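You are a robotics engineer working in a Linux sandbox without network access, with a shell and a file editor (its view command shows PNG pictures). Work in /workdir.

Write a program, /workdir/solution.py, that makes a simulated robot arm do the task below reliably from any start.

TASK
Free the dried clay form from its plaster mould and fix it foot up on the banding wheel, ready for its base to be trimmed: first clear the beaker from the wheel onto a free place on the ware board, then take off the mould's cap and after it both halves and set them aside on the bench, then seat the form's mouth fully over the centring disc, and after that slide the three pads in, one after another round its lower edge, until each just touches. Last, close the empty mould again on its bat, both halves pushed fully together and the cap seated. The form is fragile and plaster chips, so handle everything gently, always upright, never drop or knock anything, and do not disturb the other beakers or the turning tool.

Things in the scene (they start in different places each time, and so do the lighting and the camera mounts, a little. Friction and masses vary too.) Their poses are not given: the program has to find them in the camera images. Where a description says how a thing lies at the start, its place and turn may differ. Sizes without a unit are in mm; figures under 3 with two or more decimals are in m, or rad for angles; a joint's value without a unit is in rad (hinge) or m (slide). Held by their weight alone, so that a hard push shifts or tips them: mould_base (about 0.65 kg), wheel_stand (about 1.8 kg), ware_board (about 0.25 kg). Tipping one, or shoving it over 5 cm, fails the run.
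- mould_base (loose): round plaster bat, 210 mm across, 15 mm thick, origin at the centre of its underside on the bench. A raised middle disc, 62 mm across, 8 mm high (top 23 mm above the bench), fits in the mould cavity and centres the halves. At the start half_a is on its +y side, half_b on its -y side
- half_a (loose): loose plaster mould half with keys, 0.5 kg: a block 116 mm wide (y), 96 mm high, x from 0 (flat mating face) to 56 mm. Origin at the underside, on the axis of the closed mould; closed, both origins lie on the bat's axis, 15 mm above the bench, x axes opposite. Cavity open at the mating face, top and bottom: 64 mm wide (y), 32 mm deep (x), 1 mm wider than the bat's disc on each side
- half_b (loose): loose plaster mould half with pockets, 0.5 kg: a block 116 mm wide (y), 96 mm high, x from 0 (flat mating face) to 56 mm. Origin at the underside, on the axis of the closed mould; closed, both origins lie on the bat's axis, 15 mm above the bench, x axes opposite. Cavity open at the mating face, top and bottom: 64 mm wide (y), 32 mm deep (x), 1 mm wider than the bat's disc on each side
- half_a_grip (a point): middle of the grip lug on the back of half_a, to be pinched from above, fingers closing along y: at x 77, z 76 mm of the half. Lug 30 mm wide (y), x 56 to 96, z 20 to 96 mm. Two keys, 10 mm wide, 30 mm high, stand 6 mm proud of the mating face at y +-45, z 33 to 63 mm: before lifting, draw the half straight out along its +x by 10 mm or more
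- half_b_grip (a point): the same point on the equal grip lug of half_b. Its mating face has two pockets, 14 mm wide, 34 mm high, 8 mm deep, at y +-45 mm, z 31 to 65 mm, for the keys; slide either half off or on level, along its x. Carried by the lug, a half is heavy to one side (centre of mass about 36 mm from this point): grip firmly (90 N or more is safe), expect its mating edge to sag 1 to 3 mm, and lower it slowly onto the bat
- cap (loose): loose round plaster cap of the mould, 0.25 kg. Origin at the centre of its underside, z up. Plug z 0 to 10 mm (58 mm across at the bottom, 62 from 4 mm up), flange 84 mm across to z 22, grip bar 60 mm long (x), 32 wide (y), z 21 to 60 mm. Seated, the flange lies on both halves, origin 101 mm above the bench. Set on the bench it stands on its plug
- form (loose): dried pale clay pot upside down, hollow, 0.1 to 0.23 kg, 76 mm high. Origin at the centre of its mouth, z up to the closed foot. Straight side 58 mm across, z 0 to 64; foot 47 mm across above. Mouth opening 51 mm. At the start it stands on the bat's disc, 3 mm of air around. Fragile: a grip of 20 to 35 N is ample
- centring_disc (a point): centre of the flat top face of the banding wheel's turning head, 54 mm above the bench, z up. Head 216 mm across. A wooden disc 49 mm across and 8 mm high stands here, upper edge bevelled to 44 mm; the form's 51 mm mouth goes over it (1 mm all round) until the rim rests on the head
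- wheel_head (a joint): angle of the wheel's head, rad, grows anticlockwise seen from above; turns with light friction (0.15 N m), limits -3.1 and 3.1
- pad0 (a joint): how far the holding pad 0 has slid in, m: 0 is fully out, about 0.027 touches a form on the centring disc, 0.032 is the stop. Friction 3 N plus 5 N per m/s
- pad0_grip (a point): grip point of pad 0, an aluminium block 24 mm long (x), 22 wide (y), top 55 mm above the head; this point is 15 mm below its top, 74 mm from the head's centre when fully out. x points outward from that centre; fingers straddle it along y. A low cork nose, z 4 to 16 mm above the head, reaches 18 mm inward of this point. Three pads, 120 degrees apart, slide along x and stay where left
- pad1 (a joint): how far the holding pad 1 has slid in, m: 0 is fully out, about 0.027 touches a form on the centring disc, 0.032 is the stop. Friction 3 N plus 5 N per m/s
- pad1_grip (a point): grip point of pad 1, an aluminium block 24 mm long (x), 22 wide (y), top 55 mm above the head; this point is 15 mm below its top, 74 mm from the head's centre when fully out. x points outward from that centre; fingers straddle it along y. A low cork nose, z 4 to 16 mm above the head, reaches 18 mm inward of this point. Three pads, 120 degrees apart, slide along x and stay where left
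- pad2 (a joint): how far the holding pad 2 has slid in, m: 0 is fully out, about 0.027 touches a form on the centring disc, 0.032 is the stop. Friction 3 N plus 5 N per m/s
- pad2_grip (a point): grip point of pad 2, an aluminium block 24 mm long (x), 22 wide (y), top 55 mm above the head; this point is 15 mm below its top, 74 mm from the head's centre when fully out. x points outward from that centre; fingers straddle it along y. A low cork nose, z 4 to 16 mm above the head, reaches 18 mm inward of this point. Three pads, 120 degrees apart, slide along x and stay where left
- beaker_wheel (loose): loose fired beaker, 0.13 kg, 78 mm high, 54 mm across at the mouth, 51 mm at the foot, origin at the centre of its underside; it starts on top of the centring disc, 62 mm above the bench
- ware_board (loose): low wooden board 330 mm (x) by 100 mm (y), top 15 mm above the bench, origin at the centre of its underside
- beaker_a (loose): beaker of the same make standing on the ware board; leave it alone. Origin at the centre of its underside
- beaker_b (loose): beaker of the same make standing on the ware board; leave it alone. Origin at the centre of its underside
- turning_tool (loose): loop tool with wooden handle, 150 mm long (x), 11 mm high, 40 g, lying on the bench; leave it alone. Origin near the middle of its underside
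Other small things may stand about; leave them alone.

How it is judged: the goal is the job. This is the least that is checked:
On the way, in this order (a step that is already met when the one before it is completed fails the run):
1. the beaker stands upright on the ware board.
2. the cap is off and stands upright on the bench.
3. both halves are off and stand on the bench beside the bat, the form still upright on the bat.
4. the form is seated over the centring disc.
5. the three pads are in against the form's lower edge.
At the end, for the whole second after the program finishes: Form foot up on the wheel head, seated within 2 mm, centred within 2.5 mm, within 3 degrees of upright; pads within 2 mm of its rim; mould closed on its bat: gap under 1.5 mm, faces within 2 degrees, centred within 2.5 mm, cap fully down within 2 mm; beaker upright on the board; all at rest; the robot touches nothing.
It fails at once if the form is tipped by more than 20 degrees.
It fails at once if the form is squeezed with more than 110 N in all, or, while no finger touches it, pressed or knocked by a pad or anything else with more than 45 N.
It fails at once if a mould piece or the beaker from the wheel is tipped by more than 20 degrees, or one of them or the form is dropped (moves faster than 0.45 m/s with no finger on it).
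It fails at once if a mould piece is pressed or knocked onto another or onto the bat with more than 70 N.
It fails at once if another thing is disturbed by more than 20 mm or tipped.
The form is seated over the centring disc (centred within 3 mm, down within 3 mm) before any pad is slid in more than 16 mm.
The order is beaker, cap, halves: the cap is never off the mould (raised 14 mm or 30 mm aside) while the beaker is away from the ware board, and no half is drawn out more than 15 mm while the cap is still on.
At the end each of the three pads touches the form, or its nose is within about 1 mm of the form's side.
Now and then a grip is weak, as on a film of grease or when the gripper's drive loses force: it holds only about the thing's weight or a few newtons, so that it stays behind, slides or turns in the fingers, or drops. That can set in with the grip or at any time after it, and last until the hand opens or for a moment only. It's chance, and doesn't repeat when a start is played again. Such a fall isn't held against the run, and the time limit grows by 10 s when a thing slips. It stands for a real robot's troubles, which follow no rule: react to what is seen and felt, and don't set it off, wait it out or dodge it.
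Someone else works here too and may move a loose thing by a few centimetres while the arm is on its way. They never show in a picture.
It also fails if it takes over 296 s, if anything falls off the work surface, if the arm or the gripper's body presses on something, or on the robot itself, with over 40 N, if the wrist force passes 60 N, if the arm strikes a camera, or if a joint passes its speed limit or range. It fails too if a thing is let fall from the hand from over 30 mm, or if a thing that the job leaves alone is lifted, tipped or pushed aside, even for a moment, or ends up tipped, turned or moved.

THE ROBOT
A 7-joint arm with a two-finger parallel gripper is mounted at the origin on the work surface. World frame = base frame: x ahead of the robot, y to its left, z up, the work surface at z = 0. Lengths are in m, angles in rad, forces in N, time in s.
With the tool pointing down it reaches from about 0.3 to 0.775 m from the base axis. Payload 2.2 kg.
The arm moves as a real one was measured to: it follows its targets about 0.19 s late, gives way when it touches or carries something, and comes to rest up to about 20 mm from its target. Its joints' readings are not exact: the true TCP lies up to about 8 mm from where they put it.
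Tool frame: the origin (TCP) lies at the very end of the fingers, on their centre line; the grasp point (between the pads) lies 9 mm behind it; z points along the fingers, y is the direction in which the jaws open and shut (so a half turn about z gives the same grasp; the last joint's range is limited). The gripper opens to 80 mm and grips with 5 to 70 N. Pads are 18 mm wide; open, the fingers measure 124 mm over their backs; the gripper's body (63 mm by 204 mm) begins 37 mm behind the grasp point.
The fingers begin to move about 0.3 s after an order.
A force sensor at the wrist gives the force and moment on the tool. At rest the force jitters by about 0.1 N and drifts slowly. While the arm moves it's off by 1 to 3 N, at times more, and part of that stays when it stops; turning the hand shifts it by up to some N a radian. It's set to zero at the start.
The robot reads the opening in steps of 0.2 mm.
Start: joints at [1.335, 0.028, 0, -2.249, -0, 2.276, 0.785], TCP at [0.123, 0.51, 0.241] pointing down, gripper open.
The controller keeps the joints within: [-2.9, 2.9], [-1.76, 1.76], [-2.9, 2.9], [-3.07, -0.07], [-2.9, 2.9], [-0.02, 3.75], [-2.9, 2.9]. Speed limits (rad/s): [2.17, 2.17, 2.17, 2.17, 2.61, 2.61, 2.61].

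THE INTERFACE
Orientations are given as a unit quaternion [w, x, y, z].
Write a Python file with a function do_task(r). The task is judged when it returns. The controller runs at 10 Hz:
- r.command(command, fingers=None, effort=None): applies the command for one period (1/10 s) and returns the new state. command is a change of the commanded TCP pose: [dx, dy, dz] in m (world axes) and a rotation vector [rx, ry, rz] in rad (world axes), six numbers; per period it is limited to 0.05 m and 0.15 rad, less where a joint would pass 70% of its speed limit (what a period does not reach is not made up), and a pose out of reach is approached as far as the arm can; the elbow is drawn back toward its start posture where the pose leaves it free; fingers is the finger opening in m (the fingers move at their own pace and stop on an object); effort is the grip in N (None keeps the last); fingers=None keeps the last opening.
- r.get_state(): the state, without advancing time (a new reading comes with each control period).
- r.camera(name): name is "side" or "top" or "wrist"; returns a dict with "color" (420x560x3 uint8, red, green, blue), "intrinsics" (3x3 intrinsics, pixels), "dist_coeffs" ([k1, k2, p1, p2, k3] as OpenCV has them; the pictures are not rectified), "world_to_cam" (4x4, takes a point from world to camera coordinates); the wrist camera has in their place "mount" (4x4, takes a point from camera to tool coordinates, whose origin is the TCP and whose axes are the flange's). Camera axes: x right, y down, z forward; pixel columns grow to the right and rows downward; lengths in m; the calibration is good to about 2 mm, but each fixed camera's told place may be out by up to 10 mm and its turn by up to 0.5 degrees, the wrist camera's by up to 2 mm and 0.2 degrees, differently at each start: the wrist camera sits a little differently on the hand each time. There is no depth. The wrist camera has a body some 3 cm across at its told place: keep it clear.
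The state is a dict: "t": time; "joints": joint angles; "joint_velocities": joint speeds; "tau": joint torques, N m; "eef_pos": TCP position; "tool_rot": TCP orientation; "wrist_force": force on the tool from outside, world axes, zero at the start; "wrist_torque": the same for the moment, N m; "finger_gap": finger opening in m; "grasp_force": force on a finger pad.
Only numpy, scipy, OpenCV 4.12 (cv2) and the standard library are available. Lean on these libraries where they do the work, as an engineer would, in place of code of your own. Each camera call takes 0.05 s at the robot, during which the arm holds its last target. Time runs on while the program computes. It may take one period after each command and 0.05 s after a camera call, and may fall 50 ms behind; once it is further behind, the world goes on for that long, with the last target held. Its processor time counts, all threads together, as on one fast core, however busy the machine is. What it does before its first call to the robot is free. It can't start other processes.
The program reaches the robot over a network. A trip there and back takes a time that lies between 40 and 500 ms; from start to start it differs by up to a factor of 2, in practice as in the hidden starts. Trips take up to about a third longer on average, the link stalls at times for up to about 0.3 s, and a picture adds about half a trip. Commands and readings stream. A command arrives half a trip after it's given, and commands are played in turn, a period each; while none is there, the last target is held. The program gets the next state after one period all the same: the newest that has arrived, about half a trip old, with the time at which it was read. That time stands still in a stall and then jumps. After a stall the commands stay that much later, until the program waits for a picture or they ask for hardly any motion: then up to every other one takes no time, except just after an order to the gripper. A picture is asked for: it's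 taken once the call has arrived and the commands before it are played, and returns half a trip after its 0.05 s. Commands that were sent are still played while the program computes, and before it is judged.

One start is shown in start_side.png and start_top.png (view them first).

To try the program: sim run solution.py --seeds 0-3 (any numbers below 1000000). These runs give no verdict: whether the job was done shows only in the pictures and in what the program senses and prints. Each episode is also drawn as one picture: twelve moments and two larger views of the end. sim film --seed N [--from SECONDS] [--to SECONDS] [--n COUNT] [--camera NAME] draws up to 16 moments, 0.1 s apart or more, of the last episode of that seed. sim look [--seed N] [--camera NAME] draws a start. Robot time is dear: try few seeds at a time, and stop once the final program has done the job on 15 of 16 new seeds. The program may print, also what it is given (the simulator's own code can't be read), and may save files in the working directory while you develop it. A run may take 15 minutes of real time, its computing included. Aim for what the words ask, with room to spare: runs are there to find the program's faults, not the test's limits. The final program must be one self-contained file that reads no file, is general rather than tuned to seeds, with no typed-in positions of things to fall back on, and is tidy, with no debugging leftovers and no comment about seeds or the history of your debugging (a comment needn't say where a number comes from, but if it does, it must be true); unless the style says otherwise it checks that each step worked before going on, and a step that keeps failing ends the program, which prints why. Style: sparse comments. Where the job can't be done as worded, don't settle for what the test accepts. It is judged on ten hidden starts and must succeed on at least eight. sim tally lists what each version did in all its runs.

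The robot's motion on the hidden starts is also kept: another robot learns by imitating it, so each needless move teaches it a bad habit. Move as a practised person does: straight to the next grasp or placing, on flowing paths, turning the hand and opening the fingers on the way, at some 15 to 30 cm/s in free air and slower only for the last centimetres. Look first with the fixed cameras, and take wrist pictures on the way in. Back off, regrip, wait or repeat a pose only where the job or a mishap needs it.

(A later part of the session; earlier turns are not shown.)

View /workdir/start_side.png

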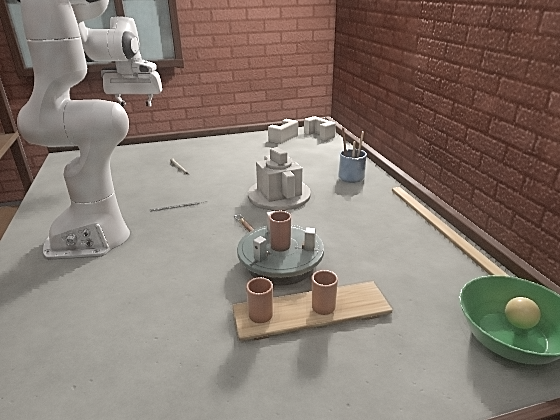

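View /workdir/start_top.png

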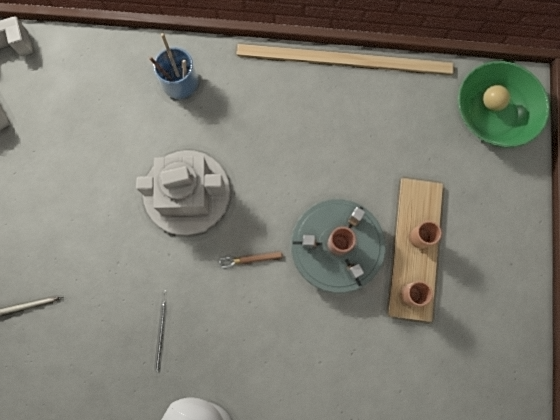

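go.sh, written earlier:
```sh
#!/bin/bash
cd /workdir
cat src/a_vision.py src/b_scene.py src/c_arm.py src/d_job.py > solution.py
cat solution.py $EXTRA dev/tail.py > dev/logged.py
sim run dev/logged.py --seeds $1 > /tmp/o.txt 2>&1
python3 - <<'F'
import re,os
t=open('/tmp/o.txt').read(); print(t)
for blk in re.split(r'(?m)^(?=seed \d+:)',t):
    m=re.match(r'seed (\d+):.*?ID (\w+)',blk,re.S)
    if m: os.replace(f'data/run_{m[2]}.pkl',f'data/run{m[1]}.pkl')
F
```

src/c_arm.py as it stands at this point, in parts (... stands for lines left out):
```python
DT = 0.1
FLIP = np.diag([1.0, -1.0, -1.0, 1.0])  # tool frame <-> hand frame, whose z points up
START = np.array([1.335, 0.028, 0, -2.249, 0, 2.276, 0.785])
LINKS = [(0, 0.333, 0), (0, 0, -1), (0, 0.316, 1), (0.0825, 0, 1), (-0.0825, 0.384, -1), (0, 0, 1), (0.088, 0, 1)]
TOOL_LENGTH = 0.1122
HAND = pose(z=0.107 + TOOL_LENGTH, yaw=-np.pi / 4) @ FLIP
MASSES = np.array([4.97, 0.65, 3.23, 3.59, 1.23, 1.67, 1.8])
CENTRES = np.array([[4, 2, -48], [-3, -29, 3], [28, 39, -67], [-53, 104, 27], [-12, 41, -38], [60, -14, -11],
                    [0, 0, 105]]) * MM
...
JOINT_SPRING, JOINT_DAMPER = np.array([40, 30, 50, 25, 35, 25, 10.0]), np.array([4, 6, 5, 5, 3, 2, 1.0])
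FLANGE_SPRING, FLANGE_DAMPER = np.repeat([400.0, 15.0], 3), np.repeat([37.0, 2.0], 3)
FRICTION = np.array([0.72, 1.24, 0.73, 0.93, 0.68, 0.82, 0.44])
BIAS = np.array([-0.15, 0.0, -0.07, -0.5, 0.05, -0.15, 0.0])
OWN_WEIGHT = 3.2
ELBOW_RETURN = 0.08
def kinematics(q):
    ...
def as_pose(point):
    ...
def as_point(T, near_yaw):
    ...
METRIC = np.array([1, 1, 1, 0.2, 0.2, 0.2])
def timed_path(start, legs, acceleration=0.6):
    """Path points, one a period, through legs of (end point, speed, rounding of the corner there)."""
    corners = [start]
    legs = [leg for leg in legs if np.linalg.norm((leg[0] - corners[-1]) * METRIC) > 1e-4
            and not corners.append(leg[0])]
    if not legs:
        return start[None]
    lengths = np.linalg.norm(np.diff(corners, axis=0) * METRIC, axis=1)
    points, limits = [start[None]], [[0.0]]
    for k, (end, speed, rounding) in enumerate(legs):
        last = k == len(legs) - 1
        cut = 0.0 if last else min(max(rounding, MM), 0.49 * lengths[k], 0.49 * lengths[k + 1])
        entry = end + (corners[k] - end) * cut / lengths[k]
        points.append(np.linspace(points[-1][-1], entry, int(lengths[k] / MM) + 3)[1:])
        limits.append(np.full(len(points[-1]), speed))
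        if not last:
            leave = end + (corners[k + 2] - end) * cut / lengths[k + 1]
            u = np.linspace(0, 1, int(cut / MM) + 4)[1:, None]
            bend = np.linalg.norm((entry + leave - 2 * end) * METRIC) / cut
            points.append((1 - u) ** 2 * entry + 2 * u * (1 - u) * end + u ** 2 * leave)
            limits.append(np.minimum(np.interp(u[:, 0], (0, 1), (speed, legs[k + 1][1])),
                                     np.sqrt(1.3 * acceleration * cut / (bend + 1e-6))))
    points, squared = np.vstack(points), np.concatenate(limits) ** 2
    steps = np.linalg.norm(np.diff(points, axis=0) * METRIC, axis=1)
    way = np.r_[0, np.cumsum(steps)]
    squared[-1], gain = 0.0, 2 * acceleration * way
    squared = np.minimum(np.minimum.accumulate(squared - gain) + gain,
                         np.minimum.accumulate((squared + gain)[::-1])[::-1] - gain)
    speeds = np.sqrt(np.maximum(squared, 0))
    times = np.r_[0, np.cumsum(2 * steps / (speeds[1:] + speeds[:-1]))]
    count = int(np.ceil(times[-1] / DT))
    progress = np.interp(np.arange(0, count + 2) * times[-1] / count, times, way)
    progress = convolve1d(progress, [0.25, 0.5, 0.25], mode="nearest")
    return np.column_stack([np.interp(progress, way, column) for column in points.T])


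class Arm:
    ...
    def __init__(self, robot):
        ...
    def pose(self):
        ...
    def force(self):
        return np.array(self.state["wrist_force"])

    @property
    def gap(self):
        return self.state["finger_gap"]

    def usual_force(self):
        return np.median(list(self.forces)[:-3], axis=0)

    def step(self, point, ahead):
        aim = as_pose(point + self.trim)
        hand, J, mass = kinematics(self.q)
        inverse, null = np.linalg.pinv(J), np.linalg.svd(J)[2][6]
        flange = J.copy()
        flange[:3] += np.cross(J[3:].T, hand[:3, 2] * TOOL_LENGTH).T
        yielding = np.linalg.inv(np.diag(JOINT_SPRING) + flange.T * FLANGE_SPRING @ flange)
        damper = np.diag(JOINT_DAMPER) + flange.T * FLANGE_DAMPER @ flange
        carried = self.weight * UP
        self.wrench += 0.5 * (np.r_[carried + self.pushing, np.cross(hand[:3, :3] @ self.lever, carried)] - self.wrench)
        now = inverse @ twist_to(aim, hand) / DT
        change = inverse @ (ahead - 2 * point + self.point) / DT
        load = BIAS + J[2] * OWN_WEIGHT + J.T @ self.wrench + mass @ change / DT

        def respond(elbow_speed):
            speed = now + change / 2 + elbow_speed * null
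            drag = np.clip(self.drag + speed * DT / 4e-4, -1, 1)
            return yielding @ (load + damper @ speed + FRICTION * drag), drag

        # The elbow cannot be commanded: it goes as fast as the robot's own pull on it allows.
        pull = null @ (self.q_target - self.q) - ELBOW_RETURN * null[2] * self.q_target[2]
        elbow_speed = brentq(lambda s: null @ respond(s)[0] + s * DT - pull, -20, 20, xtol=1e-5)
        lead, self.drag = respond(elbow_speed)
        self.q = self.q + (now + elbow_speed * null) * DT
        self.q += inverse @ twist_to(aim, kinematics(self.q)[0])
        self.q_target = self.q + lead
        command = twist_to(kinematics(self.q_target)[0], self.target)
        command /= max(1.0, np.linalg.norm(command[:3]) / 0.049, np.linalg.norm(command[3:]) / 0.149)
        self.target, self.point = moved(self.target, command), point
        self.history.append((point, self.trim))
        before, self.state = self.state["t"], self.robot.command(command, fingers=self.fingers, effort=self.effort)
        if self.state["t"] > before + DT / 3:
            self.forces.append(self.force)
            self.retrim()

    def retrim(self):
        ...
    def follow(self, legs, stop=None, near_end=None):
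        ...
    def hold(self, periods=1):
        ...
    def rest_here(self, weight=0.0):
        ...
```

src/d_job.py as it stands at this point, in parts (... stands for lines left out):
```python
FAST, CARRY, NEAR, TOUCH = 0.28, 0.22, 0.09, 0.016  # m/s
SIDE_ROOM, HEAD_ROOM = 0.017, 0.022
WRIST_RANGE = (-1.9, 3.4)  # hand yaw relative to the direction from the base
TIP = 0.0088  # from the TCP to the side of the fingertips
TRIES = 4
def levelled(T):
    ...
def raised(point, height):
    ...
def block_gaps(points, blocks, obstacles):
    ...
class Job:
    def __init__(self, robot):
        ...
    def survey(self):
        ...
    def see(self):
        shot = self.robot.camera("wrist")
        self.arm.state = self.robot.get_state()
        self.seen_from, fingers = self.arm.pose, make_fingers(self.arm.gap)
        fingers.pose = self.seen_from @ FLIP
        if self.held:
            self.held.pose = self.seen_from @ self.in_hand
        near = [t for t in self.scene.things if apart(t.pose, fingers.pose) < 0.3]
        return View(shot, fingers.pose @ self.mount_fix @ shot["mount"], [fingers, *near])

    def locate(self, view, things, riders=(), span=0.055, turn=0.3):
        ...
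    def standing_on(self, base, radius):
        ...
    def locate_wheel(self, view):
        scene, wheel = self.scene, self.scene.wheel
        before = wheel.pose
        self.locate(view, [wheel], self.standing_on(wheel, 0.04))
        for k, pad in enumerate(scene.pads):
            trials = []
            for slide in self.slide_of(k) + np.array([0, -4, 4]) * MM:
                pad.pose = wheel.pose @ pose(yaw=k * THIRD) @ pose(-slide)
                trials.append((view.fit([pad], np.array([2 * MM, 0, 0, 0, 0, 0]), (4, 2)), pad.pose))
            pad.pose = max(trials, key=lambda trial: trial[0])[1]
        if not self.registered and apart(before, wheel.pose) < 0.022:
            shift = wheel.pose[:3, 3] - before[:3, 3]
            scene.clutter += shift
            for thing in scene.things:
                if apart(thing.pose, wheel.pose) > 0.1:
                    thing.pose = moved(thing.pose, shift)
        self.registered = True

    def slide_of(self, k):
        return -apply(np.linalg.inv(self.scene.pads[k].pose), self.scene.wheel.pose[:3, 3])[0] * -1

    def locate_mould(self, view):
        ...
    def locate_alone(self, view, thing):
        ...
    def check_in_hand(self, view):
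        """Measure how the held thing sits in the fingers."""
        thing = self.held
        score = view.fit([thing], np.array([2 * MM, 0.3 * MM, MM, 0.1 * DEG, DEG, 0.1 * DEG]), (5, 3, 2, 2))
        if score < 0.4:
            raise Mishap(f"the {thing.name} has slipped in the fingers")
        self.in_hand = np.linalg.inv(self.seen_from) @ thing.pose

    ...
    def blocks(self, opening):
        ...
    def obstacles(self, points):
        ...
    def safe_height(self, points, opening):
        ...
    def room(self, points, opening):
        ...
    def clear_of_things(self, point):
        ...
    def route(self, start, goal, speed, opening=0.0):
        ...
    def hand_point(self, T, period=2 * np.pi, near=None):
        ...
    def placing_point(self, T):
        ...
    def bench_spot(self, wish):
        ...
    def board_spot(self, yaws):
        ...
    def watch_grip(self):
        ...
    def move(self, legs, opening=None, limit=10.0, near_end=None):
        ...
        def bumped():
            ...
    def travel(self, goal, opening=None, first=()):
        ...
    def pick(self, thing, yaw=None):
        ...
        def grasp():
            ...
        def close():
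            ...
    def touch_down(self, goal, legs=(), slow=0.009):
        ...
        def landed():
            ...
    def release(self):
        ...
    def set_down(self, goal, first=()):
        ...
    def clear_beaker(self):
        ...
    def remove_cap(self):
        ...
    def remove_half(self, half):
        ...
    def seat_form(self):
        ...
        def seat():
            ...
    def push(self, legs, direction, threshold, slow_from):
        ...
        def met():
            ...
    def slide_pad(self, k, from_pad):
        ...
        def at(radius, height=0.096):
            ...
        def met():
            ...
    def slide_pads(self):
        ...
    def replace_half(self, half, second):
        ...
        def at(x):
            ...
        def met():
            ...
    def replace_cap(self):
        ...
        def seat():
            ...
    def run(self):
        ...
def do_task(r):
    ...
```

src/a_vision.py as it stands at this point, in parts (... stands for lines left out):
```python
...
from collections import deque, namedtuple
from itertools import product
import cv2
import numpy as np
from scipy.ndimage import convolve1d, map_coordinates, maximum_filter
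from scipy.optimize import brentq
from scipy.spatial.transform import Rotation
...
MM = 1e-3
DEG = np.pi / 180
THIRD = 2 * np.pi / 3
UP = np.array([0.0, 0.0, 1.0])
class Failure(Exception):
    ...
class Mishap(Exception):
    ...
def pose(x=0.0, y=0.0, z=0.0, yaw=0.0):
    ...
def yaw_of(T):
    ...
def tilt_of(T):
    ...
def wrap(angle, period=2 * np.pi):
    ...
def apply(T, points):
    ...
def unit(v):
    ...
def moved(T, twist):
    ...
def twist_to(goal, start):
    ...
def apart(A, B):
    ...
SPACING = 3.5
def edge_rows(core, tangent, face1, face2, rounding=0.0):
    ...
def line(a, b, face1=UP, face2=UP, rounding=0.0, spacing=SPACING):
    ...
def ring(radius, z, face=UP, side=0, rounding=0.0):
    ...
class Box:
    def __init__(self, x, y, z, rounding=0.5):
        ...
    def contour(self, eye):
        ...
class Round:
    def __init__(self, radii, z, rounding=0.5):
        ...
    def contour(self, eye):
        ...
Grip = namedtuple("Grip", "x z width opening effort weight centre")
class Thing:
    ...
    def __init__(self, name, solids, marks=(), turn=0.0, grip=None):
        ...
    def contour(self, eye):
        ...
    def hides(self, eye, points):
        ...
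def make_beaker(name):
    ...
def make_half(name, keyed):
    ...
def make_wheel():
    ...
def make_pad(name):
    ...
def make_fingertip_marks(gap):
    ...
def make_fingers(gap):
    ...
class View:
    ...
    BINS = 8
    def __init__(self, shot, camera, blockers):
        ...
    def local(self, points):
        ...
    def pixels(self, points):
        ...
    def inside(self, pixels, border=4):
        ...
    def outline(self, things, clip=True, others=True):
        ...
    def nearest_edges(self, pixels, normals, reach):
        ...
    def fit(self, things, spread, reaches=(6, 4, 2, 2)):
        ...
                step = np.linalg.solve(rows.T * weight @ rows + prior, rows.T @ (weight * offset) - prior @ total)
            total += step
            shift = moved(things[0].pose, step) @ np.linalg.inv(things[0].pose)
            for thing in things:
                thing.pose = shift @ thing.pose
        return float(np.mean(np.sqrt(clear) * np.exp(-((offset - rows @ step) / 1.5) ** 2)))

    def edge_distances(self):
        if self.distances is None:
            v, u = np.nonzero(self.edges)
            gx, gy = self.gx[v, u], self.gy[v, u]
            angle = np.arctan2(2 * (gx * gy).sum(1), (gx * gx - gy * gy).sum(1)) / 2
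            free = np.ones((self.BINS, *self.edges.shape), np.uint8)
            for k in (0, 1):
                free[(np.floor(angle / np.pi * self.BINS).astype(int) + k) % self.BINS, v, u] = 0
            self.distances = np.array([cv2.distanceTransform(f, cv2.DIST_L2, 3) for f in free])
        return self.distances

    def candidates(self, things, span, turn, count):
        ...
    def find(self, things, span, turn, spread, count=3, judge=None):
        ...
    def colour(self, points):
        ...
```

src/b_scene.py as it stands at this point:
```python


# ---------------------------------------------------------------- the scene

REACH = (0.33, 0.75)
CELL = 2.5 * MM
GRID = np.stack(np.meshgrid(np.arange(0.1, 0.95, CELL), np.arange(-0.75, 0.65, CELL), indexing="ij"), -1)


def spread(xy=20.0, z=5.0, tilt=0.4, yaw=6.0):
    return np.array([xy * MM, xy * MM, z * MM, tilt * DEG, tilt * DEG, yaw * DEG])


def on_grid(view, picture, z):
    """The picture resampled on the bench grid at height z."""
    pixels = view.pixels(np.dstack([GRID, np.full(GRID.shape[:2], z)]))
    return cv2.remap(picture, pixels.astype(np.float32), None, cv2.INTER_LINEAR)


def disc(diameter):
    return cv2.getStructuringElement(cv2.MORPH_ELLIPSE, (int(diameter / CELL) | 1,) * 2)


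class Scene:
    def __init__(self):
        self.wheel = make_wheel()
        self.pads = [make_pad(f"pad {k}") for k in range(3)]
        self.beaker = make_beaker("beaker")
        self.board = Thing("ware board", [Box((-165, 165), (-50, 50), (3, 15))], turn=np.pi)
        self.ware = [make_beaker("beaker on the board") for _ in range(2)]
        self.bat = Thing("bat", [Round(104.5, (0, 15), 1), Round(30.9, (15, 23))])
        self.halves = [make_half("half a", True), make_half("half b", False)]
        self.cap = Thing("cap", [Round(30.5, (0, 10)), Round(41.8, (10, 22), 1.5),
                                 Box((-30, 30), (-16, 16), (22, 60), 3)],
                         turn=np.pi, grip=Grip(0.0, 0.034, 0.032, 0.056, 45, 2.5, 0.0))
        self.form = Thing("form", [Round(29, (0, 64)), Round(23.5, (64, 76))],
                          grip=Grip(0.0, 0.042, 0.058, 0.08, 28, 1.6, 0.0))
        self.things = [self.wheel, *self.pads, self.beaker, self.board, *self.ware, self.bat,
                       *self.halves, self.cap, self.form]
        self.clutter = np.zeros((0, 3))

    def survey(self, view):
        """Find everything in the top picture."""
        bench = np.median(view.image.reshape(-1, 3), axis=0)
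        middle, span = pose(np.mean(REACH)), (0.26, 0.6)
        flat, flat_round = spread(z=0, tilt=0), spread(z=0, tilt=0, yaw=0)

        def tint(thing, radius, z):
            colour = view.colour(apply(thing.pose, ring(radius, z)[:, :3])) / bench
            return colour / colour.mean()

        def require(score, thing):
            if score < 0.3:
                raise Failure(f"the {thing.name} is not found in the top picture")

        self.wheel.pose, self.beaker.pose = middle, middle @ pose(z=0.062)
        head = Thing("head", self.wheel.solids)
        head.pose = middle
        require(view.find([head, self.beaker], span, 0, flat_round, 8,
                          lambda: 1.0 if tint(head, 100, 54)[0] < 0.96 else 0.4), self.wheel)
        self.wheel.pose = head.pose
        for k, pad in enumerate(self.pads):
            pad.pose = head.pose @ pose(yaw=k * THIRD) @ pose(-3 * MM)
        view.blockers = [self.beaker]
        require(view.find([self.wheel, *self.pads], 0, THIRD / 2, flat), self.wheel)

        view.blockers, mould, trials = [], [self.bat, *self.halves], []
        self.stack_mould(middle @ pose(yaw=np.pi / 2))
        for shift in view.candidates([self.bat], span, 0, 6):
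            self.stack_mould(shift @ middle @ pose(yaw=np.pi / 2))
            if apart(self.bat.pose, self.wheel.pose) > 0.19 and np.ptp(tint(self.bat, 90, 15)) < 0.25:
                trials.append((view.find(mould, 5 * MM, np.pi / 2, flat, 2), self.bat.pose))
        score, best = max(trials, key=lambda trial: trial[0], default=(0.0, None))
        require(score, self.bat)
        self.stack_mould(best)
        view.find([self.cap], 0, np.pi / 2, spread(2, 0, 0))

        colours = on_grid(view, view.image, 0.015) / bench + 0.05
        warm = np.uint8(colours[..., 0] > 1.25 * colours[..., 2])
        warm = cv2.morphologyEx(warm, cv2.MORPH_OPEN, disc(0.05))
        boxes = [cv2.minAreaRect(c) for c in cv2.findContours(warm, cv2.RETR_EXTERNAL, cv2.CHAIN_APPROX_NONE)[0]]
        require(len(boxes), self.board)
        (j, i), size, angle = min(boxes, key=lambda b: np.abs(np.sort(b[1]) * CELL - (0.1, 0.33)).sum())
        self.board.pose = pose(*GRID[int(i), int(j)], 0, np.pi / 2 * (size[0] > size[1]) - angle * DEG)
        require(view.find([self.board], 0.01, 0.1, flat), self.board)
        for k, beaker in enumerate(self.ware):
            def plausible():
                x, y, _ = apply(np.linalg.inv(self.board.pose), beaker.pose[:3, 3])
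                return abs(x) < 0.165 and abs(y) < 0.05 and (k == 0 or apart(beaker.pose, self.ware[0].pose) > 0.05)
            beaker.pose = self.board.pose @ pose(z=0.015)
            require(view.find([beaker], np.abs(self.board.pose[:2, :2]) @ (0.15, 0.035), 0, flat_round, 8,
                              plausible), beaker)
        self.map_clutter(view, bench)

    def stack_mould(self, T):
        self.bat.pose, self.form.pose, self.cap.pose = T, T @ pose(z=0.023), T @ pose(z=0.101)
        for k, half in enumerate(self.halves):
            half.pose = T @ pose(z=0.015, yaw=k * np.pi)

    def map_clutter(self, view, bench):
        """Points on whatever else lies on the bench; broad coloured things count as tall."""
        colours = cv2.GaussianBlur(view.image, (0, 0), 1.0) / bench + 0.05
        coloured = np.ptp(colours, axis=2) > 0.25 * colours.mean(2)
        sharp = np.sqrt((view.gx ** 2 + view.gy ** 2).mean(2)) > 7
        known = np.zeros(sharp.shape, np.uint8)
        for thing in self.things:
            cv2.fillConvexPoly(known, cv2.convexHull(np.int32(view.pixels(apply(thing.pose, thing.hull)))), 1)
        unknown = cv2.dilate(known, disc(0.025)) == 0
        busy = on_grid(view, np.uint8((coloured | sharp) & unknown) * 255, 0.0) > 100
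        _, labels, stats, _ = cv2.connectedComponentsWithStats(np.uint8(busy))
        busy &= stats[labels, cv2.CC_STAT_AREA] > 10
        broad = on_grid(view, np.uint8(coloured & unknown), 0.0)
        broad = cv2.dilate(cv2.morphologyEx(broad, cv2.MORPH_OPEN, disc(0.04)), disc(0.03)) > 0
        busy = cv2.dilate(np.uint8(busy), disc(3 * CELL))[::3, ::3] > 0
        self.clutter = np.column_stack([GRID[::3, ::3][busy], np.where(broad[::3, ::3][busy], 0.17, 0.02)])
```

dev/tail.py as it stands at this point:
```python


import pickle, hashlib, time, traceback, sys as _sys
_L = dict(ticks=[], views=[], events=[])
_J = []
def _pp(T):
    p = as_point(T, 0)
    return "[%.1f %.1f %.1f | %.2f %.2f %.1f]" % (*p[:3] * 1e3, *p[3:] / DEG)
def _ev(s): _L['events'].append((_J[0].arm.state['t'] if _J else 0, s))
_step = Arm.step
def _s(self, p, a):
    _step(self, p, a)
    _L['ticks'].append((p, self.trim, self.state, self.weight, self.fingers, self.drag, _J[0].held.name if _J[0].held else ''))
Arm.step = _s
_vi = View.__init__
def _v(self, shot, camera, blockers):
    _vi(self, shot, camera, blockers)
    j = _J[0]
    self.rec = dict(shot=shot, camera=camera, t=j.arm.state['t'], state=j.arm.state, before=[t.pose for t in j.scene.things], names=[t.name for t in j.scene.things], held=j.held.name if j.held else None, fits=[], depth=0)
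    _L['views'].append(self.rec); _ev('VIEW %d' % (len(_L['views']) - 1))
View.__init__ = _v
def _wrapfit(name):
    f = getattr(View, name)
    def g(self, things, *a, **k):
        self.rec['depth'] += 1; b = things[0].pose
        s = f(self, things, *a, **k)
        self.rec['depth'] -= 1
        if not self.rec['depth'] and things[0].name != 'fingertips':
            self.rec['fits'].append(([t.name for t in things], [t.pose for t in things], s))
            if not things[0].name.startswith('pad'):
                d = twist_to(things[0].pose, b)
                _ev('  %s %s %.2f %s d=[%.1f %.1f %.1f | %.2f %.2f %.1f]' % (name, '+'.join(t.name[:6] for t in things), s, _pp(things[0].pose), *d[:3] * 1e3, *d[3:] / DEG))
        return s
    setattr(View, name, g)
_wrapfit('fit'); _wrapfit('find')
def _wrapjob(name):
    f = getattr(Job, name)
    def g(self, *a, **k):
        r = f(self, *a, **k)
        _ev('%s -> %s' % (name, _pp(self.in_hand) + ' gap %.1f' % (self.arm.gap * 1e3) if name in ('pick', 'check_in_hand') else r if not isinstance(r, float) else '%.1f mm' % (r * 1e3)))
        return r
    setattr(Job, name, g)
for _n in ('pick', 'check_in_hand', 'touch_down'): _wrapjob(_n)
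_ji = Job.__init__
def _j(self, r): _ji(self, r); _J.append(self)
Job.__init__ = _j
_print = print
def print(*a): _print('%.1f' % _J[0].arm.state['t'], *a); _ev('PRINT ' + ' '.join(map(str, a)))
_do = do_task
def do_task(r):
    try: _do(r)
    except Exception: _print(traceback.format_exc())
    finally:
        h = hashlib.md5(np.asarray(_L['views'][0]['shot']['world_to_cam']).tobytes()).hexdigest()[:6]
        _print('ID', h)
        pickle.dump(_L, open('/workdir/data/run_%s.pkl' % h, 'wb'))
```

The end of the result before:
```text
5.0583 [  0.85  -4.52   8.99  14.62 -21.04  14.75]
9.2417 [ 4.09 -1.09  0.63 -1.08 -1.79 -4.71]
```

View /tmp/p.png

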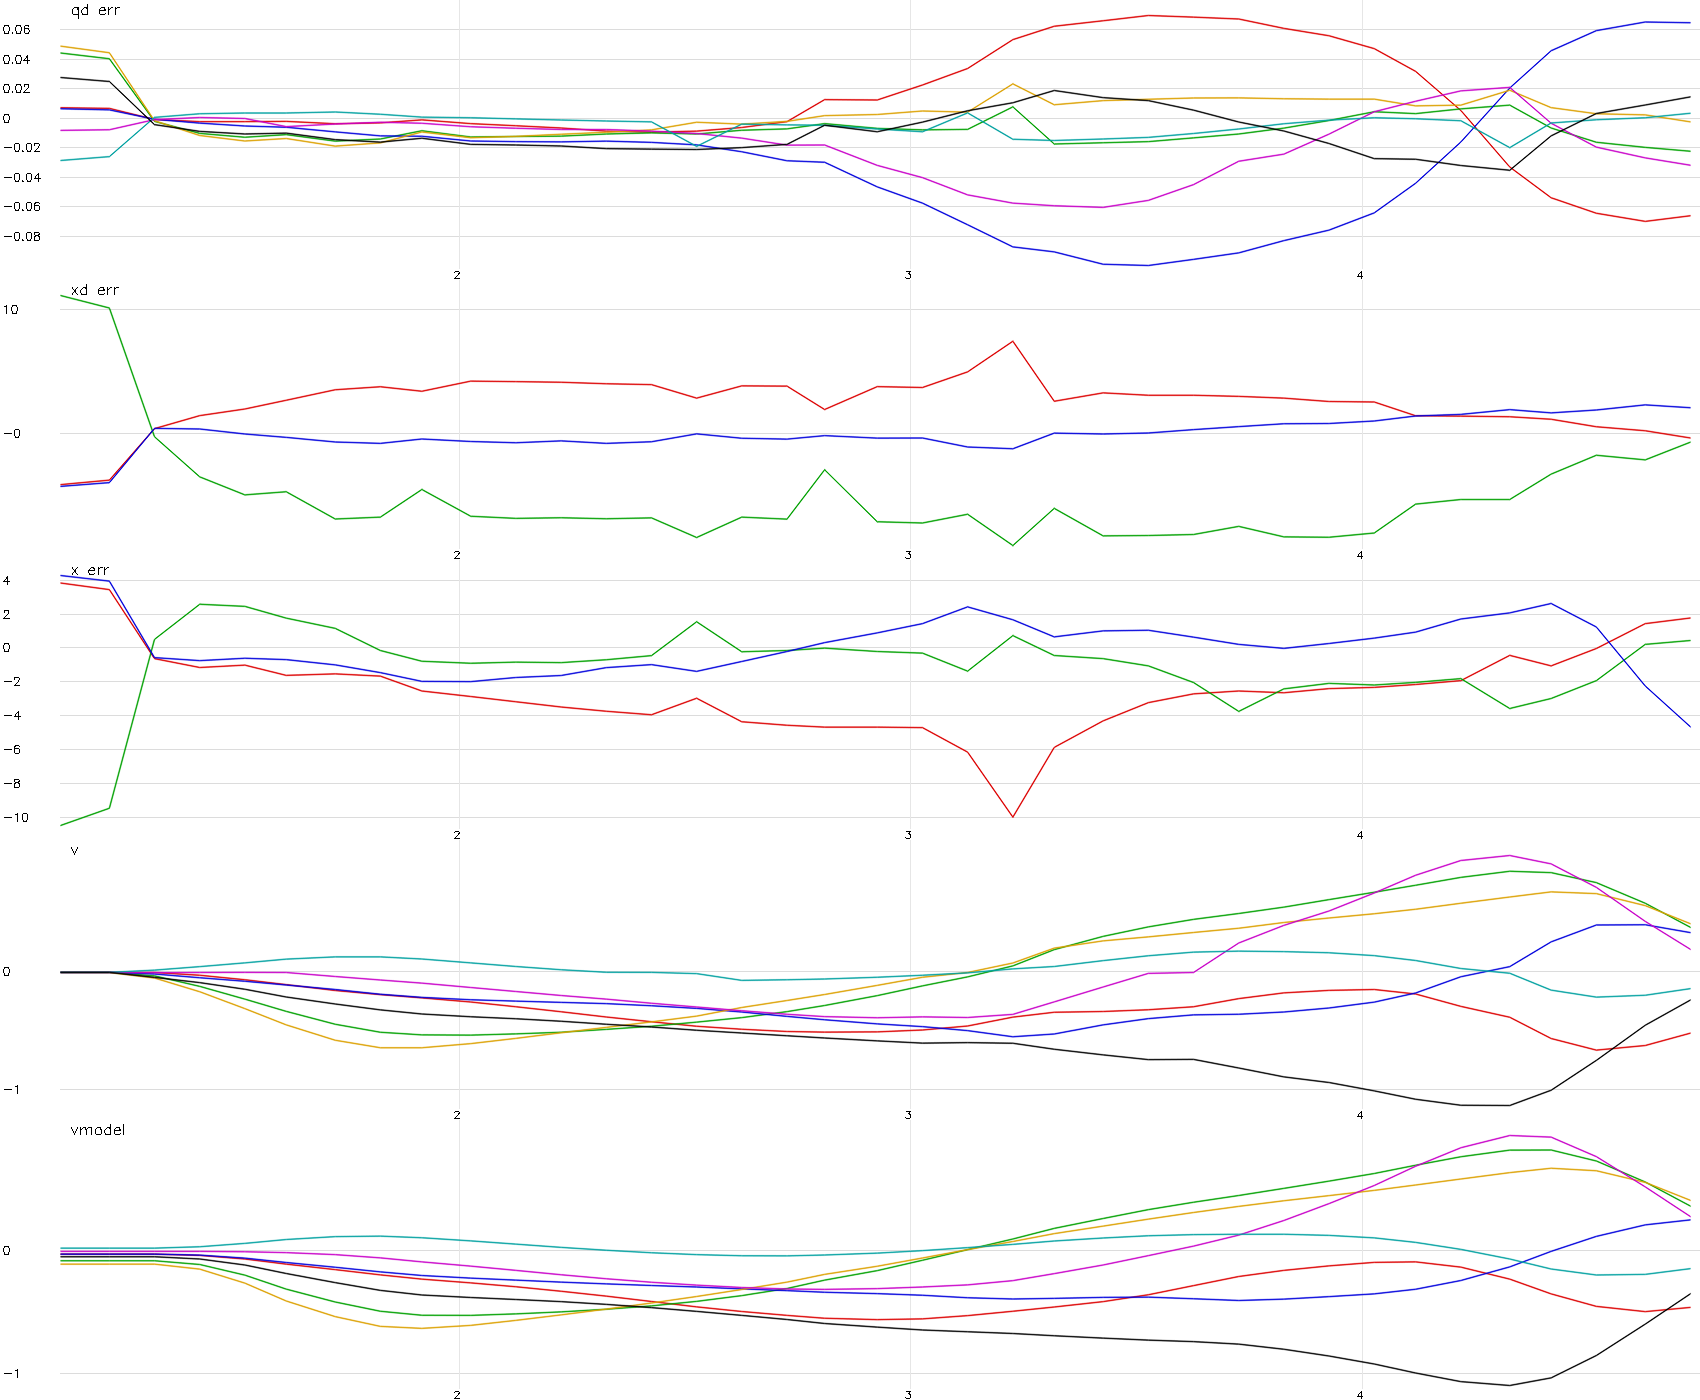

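```bash
cd /workdir; cat > dev/ed.py <<'E'
V='/workdir/src/a_vision.py';B='/workdir/src/b_scene.py';C='/workdir/src/c_arm.py';D='/workdir/src/d_job.py'
def sub(f,a,b):
    s=open(f).read(); assert s.count(a)>=1,(f,a); open(f,'w').write(s.replace(a,b))
def between(f,a,b,new):
    s=open(f).read(); i=s.index(a); j=s.index(b,i); open(f,'w').write(s[:i]+new+s[j:])
E
python3 - <<'E'
import sys; sys.path.insert(0,'dev')
from ed import *
between(C,"        # The elbow cannot","        command = twist_to",'''        # The elbow cannot be commanded: it goes as fast as the robot's own pull on it allows.
        self.q_target -= ELBOW_RETURN * self.q_target[2] * null[2] * null
        sent, J_sent, _ = kinematics(self.q_target)
        solve = np.linalg.pinv(J_sent)
        pull = null @ (self.q_target + solve @ J @ now * DT - self.q)
        elbow_speed = brentq(lambda s: null @ respond(s)[0] + s * DT - pull, -20, 20, xtol=1e-5)
        lead, self.drag = respond(elbow_speed)
        self.q = self.q + (now + elbow_speed * null) * DT
        self.q += inverse @ twist_to(aim, kinematics(self.q)[0])
''')
sub(C,"twist_to(kinematics(self.q_target)[0], self.target)","twist_to(kinematics(self.q + lead)[0], self.target)")
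sub(C,"        self.history.append((point","        self.q_target += solve @ twist_to(self.target, sent)\n        self.q_target += solve @ twist_to(self.target, kinematics(self.q_target)[0])\n        self.history.append((point")
sub(C,"np.arange(0, count + 2) * times","np.arange(-1, count + 3) * times")
sub(C,"convolve1d(progress, [0.25, 0.5, 0.25], mode","convolve1d(progress, np.array([1, 2, 3, 2, 1]) / 9, mode")
sub(C,"    def usual_force(self):",'''    def photograph(self):
        """A wrist picture and the hand's pose when it was taken, a little before the next reading."""
        shot, self.state = self.robot.camera("wrist"), self.robot.get_state()
        velocity = kinematics(self.state["joints"])[1] @ self.state["joint_velocities"]
        return shot, moved(self.pose, -0.08 * velocity)

    def usual_force(self):''')
sub(D,'''        shot = self.robot.camera("wrist")
        self.arm.state = self.robot.get_state()
        self.seen_from, fingers = self.arm.pose, make_fingers(self.arm.gap)
''','''        shot, self.seen_from = self.arm.photograph()
        fingers = make_fingers(self.arm.gap)
''')
sub(V,"    def edge_distances(self):",'''    def fit_from(self, thing, starts, spread, reaches=(5, 3, 2, 2)):
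        """The best fit from several starting poses."""
        trials = []
        for thing.pose in starts:
            trials.append((self.fit([thing], spread, reaches), thing.pose))
        score, thing.pose = max(trials, key=lambda trial: trial[0])
        return score

    def edge_distances(self):''')
between(D,"        trials = []\n        for y, z","    def see",'''        starts = [pose(0, y * MM, z * MM) for y, z in product((-1.5, 0, 1.5), (-2, 0, 2))]
        if view.fit_from(tips, starts, spread(2, 2, 0, 0)) > 0.6:
            self.mount_fix = np.linalg.inv(tips.pose)

''')
between(D,"            trials = []\n            for slide","        if not self.registered",'''            slides = np.clip(self.slide_of(k) + np.array([-4, 0, 4]) * MM, 0, 0.032)
            starts = [wheel.pose @ pose(yaw=k * THIRD) @ pose(-slide) for slide in slides]
            view.fit_from(pad, starts, np.array([3 * MM, 0, 0, 0, 0, 0]), (4, 2))
''')
sub(D,"-apply(np.linalg.inv(self.scene.pads[k].pose), self.scene.wheel.pose[:3, 3])[0] * -1","apply(np.linalg.inv(self.scene.pads[k].pose), self.scene.wheel.pose[:3, 3])[0]")
sub(D,"score = view.fit([thing], np.array([2 * MM, 0.3 * MM, MM, 0.1 * DEG, DEG, 0.1 * DEG]), (5, 3, 2, 2))\n        if score < 0.4:","starts = [thing.pose @ pose(x * MM) for x in (-2, 0, 2)]\n        score = view.fit_from(thing, starts, np.array([2 * MM, 0.3 * MM, MM, 0.1 * DEG, DEG, 0.1 * DEG]))\n        if score < 0.2:")
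sub('dev/tail.py',"def g(self, things, *a, **k):\n        self.rec['depth'] += 1; b = things[0].pose\n        s = f(self, things, *a, **k)","def g(self, arg, *a, **k):\n        things = arg if isinstance(arg, list) else [arg]\n        self.rec['depth'] += 1; b = things[0].pose\n        s = f(self, arg, *a, **k)")
sub('dev/tail.py',"_wrapfit('fit');","_wrapfit('fit'); _wrapfit('fit_from');")
sub('dev/tail.py',"_ev('VIEW %d' % (len(_L['views']) - 1))","_ev('VIEW %d v=%s' % (len(_L['views']) - 1, np.round(kinematics(j.arm.state['joints'])[1] @ j.arm.state['joint_velocities'] * 1e3)))")
E
dev/go.sh 0; python3 dev/show.py 0 ev 1 999
```

```text
seed 0: ran (40.08 s, 1.16 s of it while the program computed)
  peaks (forces smoothed over 0.04 s; joint_speed as a share of its limit): {'wrist_N': 6.17, 'joint_speed': 0.46}
  printed:
    38.7 Stopped: the half b does not stand where it was put
    ID 1bd090
seed 0 drawn, picture: /workdir/pics/film_29_0.png
1 run

5.3 VIEW 2 v=[  4.   2.   9.   1. -11.   3.]
5.3   find wheel 0.48 [480.5 -284.5 1.2 | -0.26 0.11 20.1] d=[-3.8 -6.2 1.2 | -0.26 0.11 2.2]
5.3   find beaker 0.77 [481.1 -283.0 61.8 | -0.02 0.02 78.7] d=[0.6 0.9 -1.4 | -0.02 0.02 0.0]
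7.2 pick -> [-0.2 0.0 -54.0 | 0.00 0.00 0.0] gap 53.5
9.9 VIEW 3 v=[ 2.  0.  1. -2.  9. -3.]
9.9   fit_from beaker 0.57 [469.6 -463.2 100.7 | 0.04 -0.34 36.6] d=[0.7 0.4 0.1 | 0.07 -0.10 0.0]
9.9 check_in_hand -> [0.6 -0.1 -54.0 | 0.00 -0.12 -0.0] gap 53.5
9.9   find ware b+beaker+beaker 0.55 [499.6 -465.0 -0.7 | -0.07 0.01 3.7] d=[1.5 -0.9 -1.9 | -0.07 0.02 5.9]
9.9   fit beaker 0.72 [569.3 -465.1 14.2 | -0.07 0.01 3.7] d=[0.0 -0.0 -0.1 | -0.00 0.00 -0.0]
9.9   fit beaker 0.35 [383.6 -471.3 14.4 | -0.07 0.01 3.7] d=[-0.3 -0.2 0.0 | -0.00 -0.00 0.0]
11.6 touch_down -> 1.5 mm
12.3 VIEW 4 v=[-1.  1. -0.  4.  0. -2.]
12.3   fit beaker 0.55 [471.7 -467.4 17.1 | -0.15 -0.06 36.4] d=[1.1 0.2 1.3 | -0.15 -0.06 0.0]
15.8 VIEW 5 v=[ 5. -5. -1. -5. -3. -7.]
15.8   find bat+half a+half b 0.51 [546.5 43.7 1.8 | -0.41 -0.13 77.5] d=[2.9 0.5 0.6 | -0.41 -0.12 2.2]
15.8   find cap 0.59 [545.7 44.6 102.5 | -0.40 -0.14 75.2] d=[0.3 -0.5 -0.3 | 0.01 -0.01 0.1]
17.7 pick -> [-0.0 0.0 -34.0 | 0.00 0.00 0.0] gap 31.7
20.9 touch_down -> -0.9 mm
21.8 VIEW 6 v=[ -1.   3.   0.   4.   1. -10.]
21.8   fit cap 0.49 [423.4 197.9 0.5 | -0.03 -0.01 75.4] d=[0.5 -0.1 -0.4 | -0.03 -0.01 0.1]
24.0 VIEW 7 v=[ 2.  0. -2. -1.  4.  1.]
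24.0   find bat+half a+half b 0.60 [549.3 44.4 2.8 | -0.44 -0.32 78.2] d=[2.8 0.7 1.0 | -0.44 -0.32 0.7]
24.0   find half a 0.57 [548.8 44.2 17.7 | -0.49 -0.34 77.4] d=[-0.4 -0.3 -0.1 | -0.05 -0.03 -0.8]
26.1 pick -> [-75.8 0.0 -66.6 | 0.00 0.00 0.0] gap 29.7
29.1 touch_down -> 1.0 mm
30.4 VIEW 8 v=[ 1.  0.  2.  1. -4. -0.]
30.4   fit half a 0.67 [595.9 168.3 4.4 | -0.05 -0.23 76.7] d=[0.2 1.8 0.6 | -0.05 -0.23 -0.7]
33.1 VIEW 9 v=[ 0.  2. -0.  2.  0. 10.]
33.1   find bat+half b 0.44 [543.6 45.0 0.9 | -0.12 0.31 76.6] d=[-5.7 0.7 -1.9 | -0.13 0.31 -1.6]
33.1   find half b 0.56 [543.0 45.6 16.6 | -0.18 0.32 -103.0] d=[-0.7 0.6 0.7 | -0.06 0.01 0.4]
35.1 pick -> [74.8 0.0 -66.5 | 0.00 0.00 -180.0] gap 29.7
38.0 touch_down -> 1.6 mm
38.7 VIEW 10 v=[-1. -2. -0. -0.  1. -4.]
38.7   fit half b 0.18 [630.2 -98.4 3.0 | -0.14 -0.01 -103.0] d=[0.2 0.7 0.3 | -0.14 -0.01 0.0]
38.7 PRINT Stopped: the half b does not stand where it was put
```

```bash
cd /workdir; python3 dev/show.py 0 v; python3 dev/show.py 0 p
```

View /tmp/m.png

View /tmp/p.png

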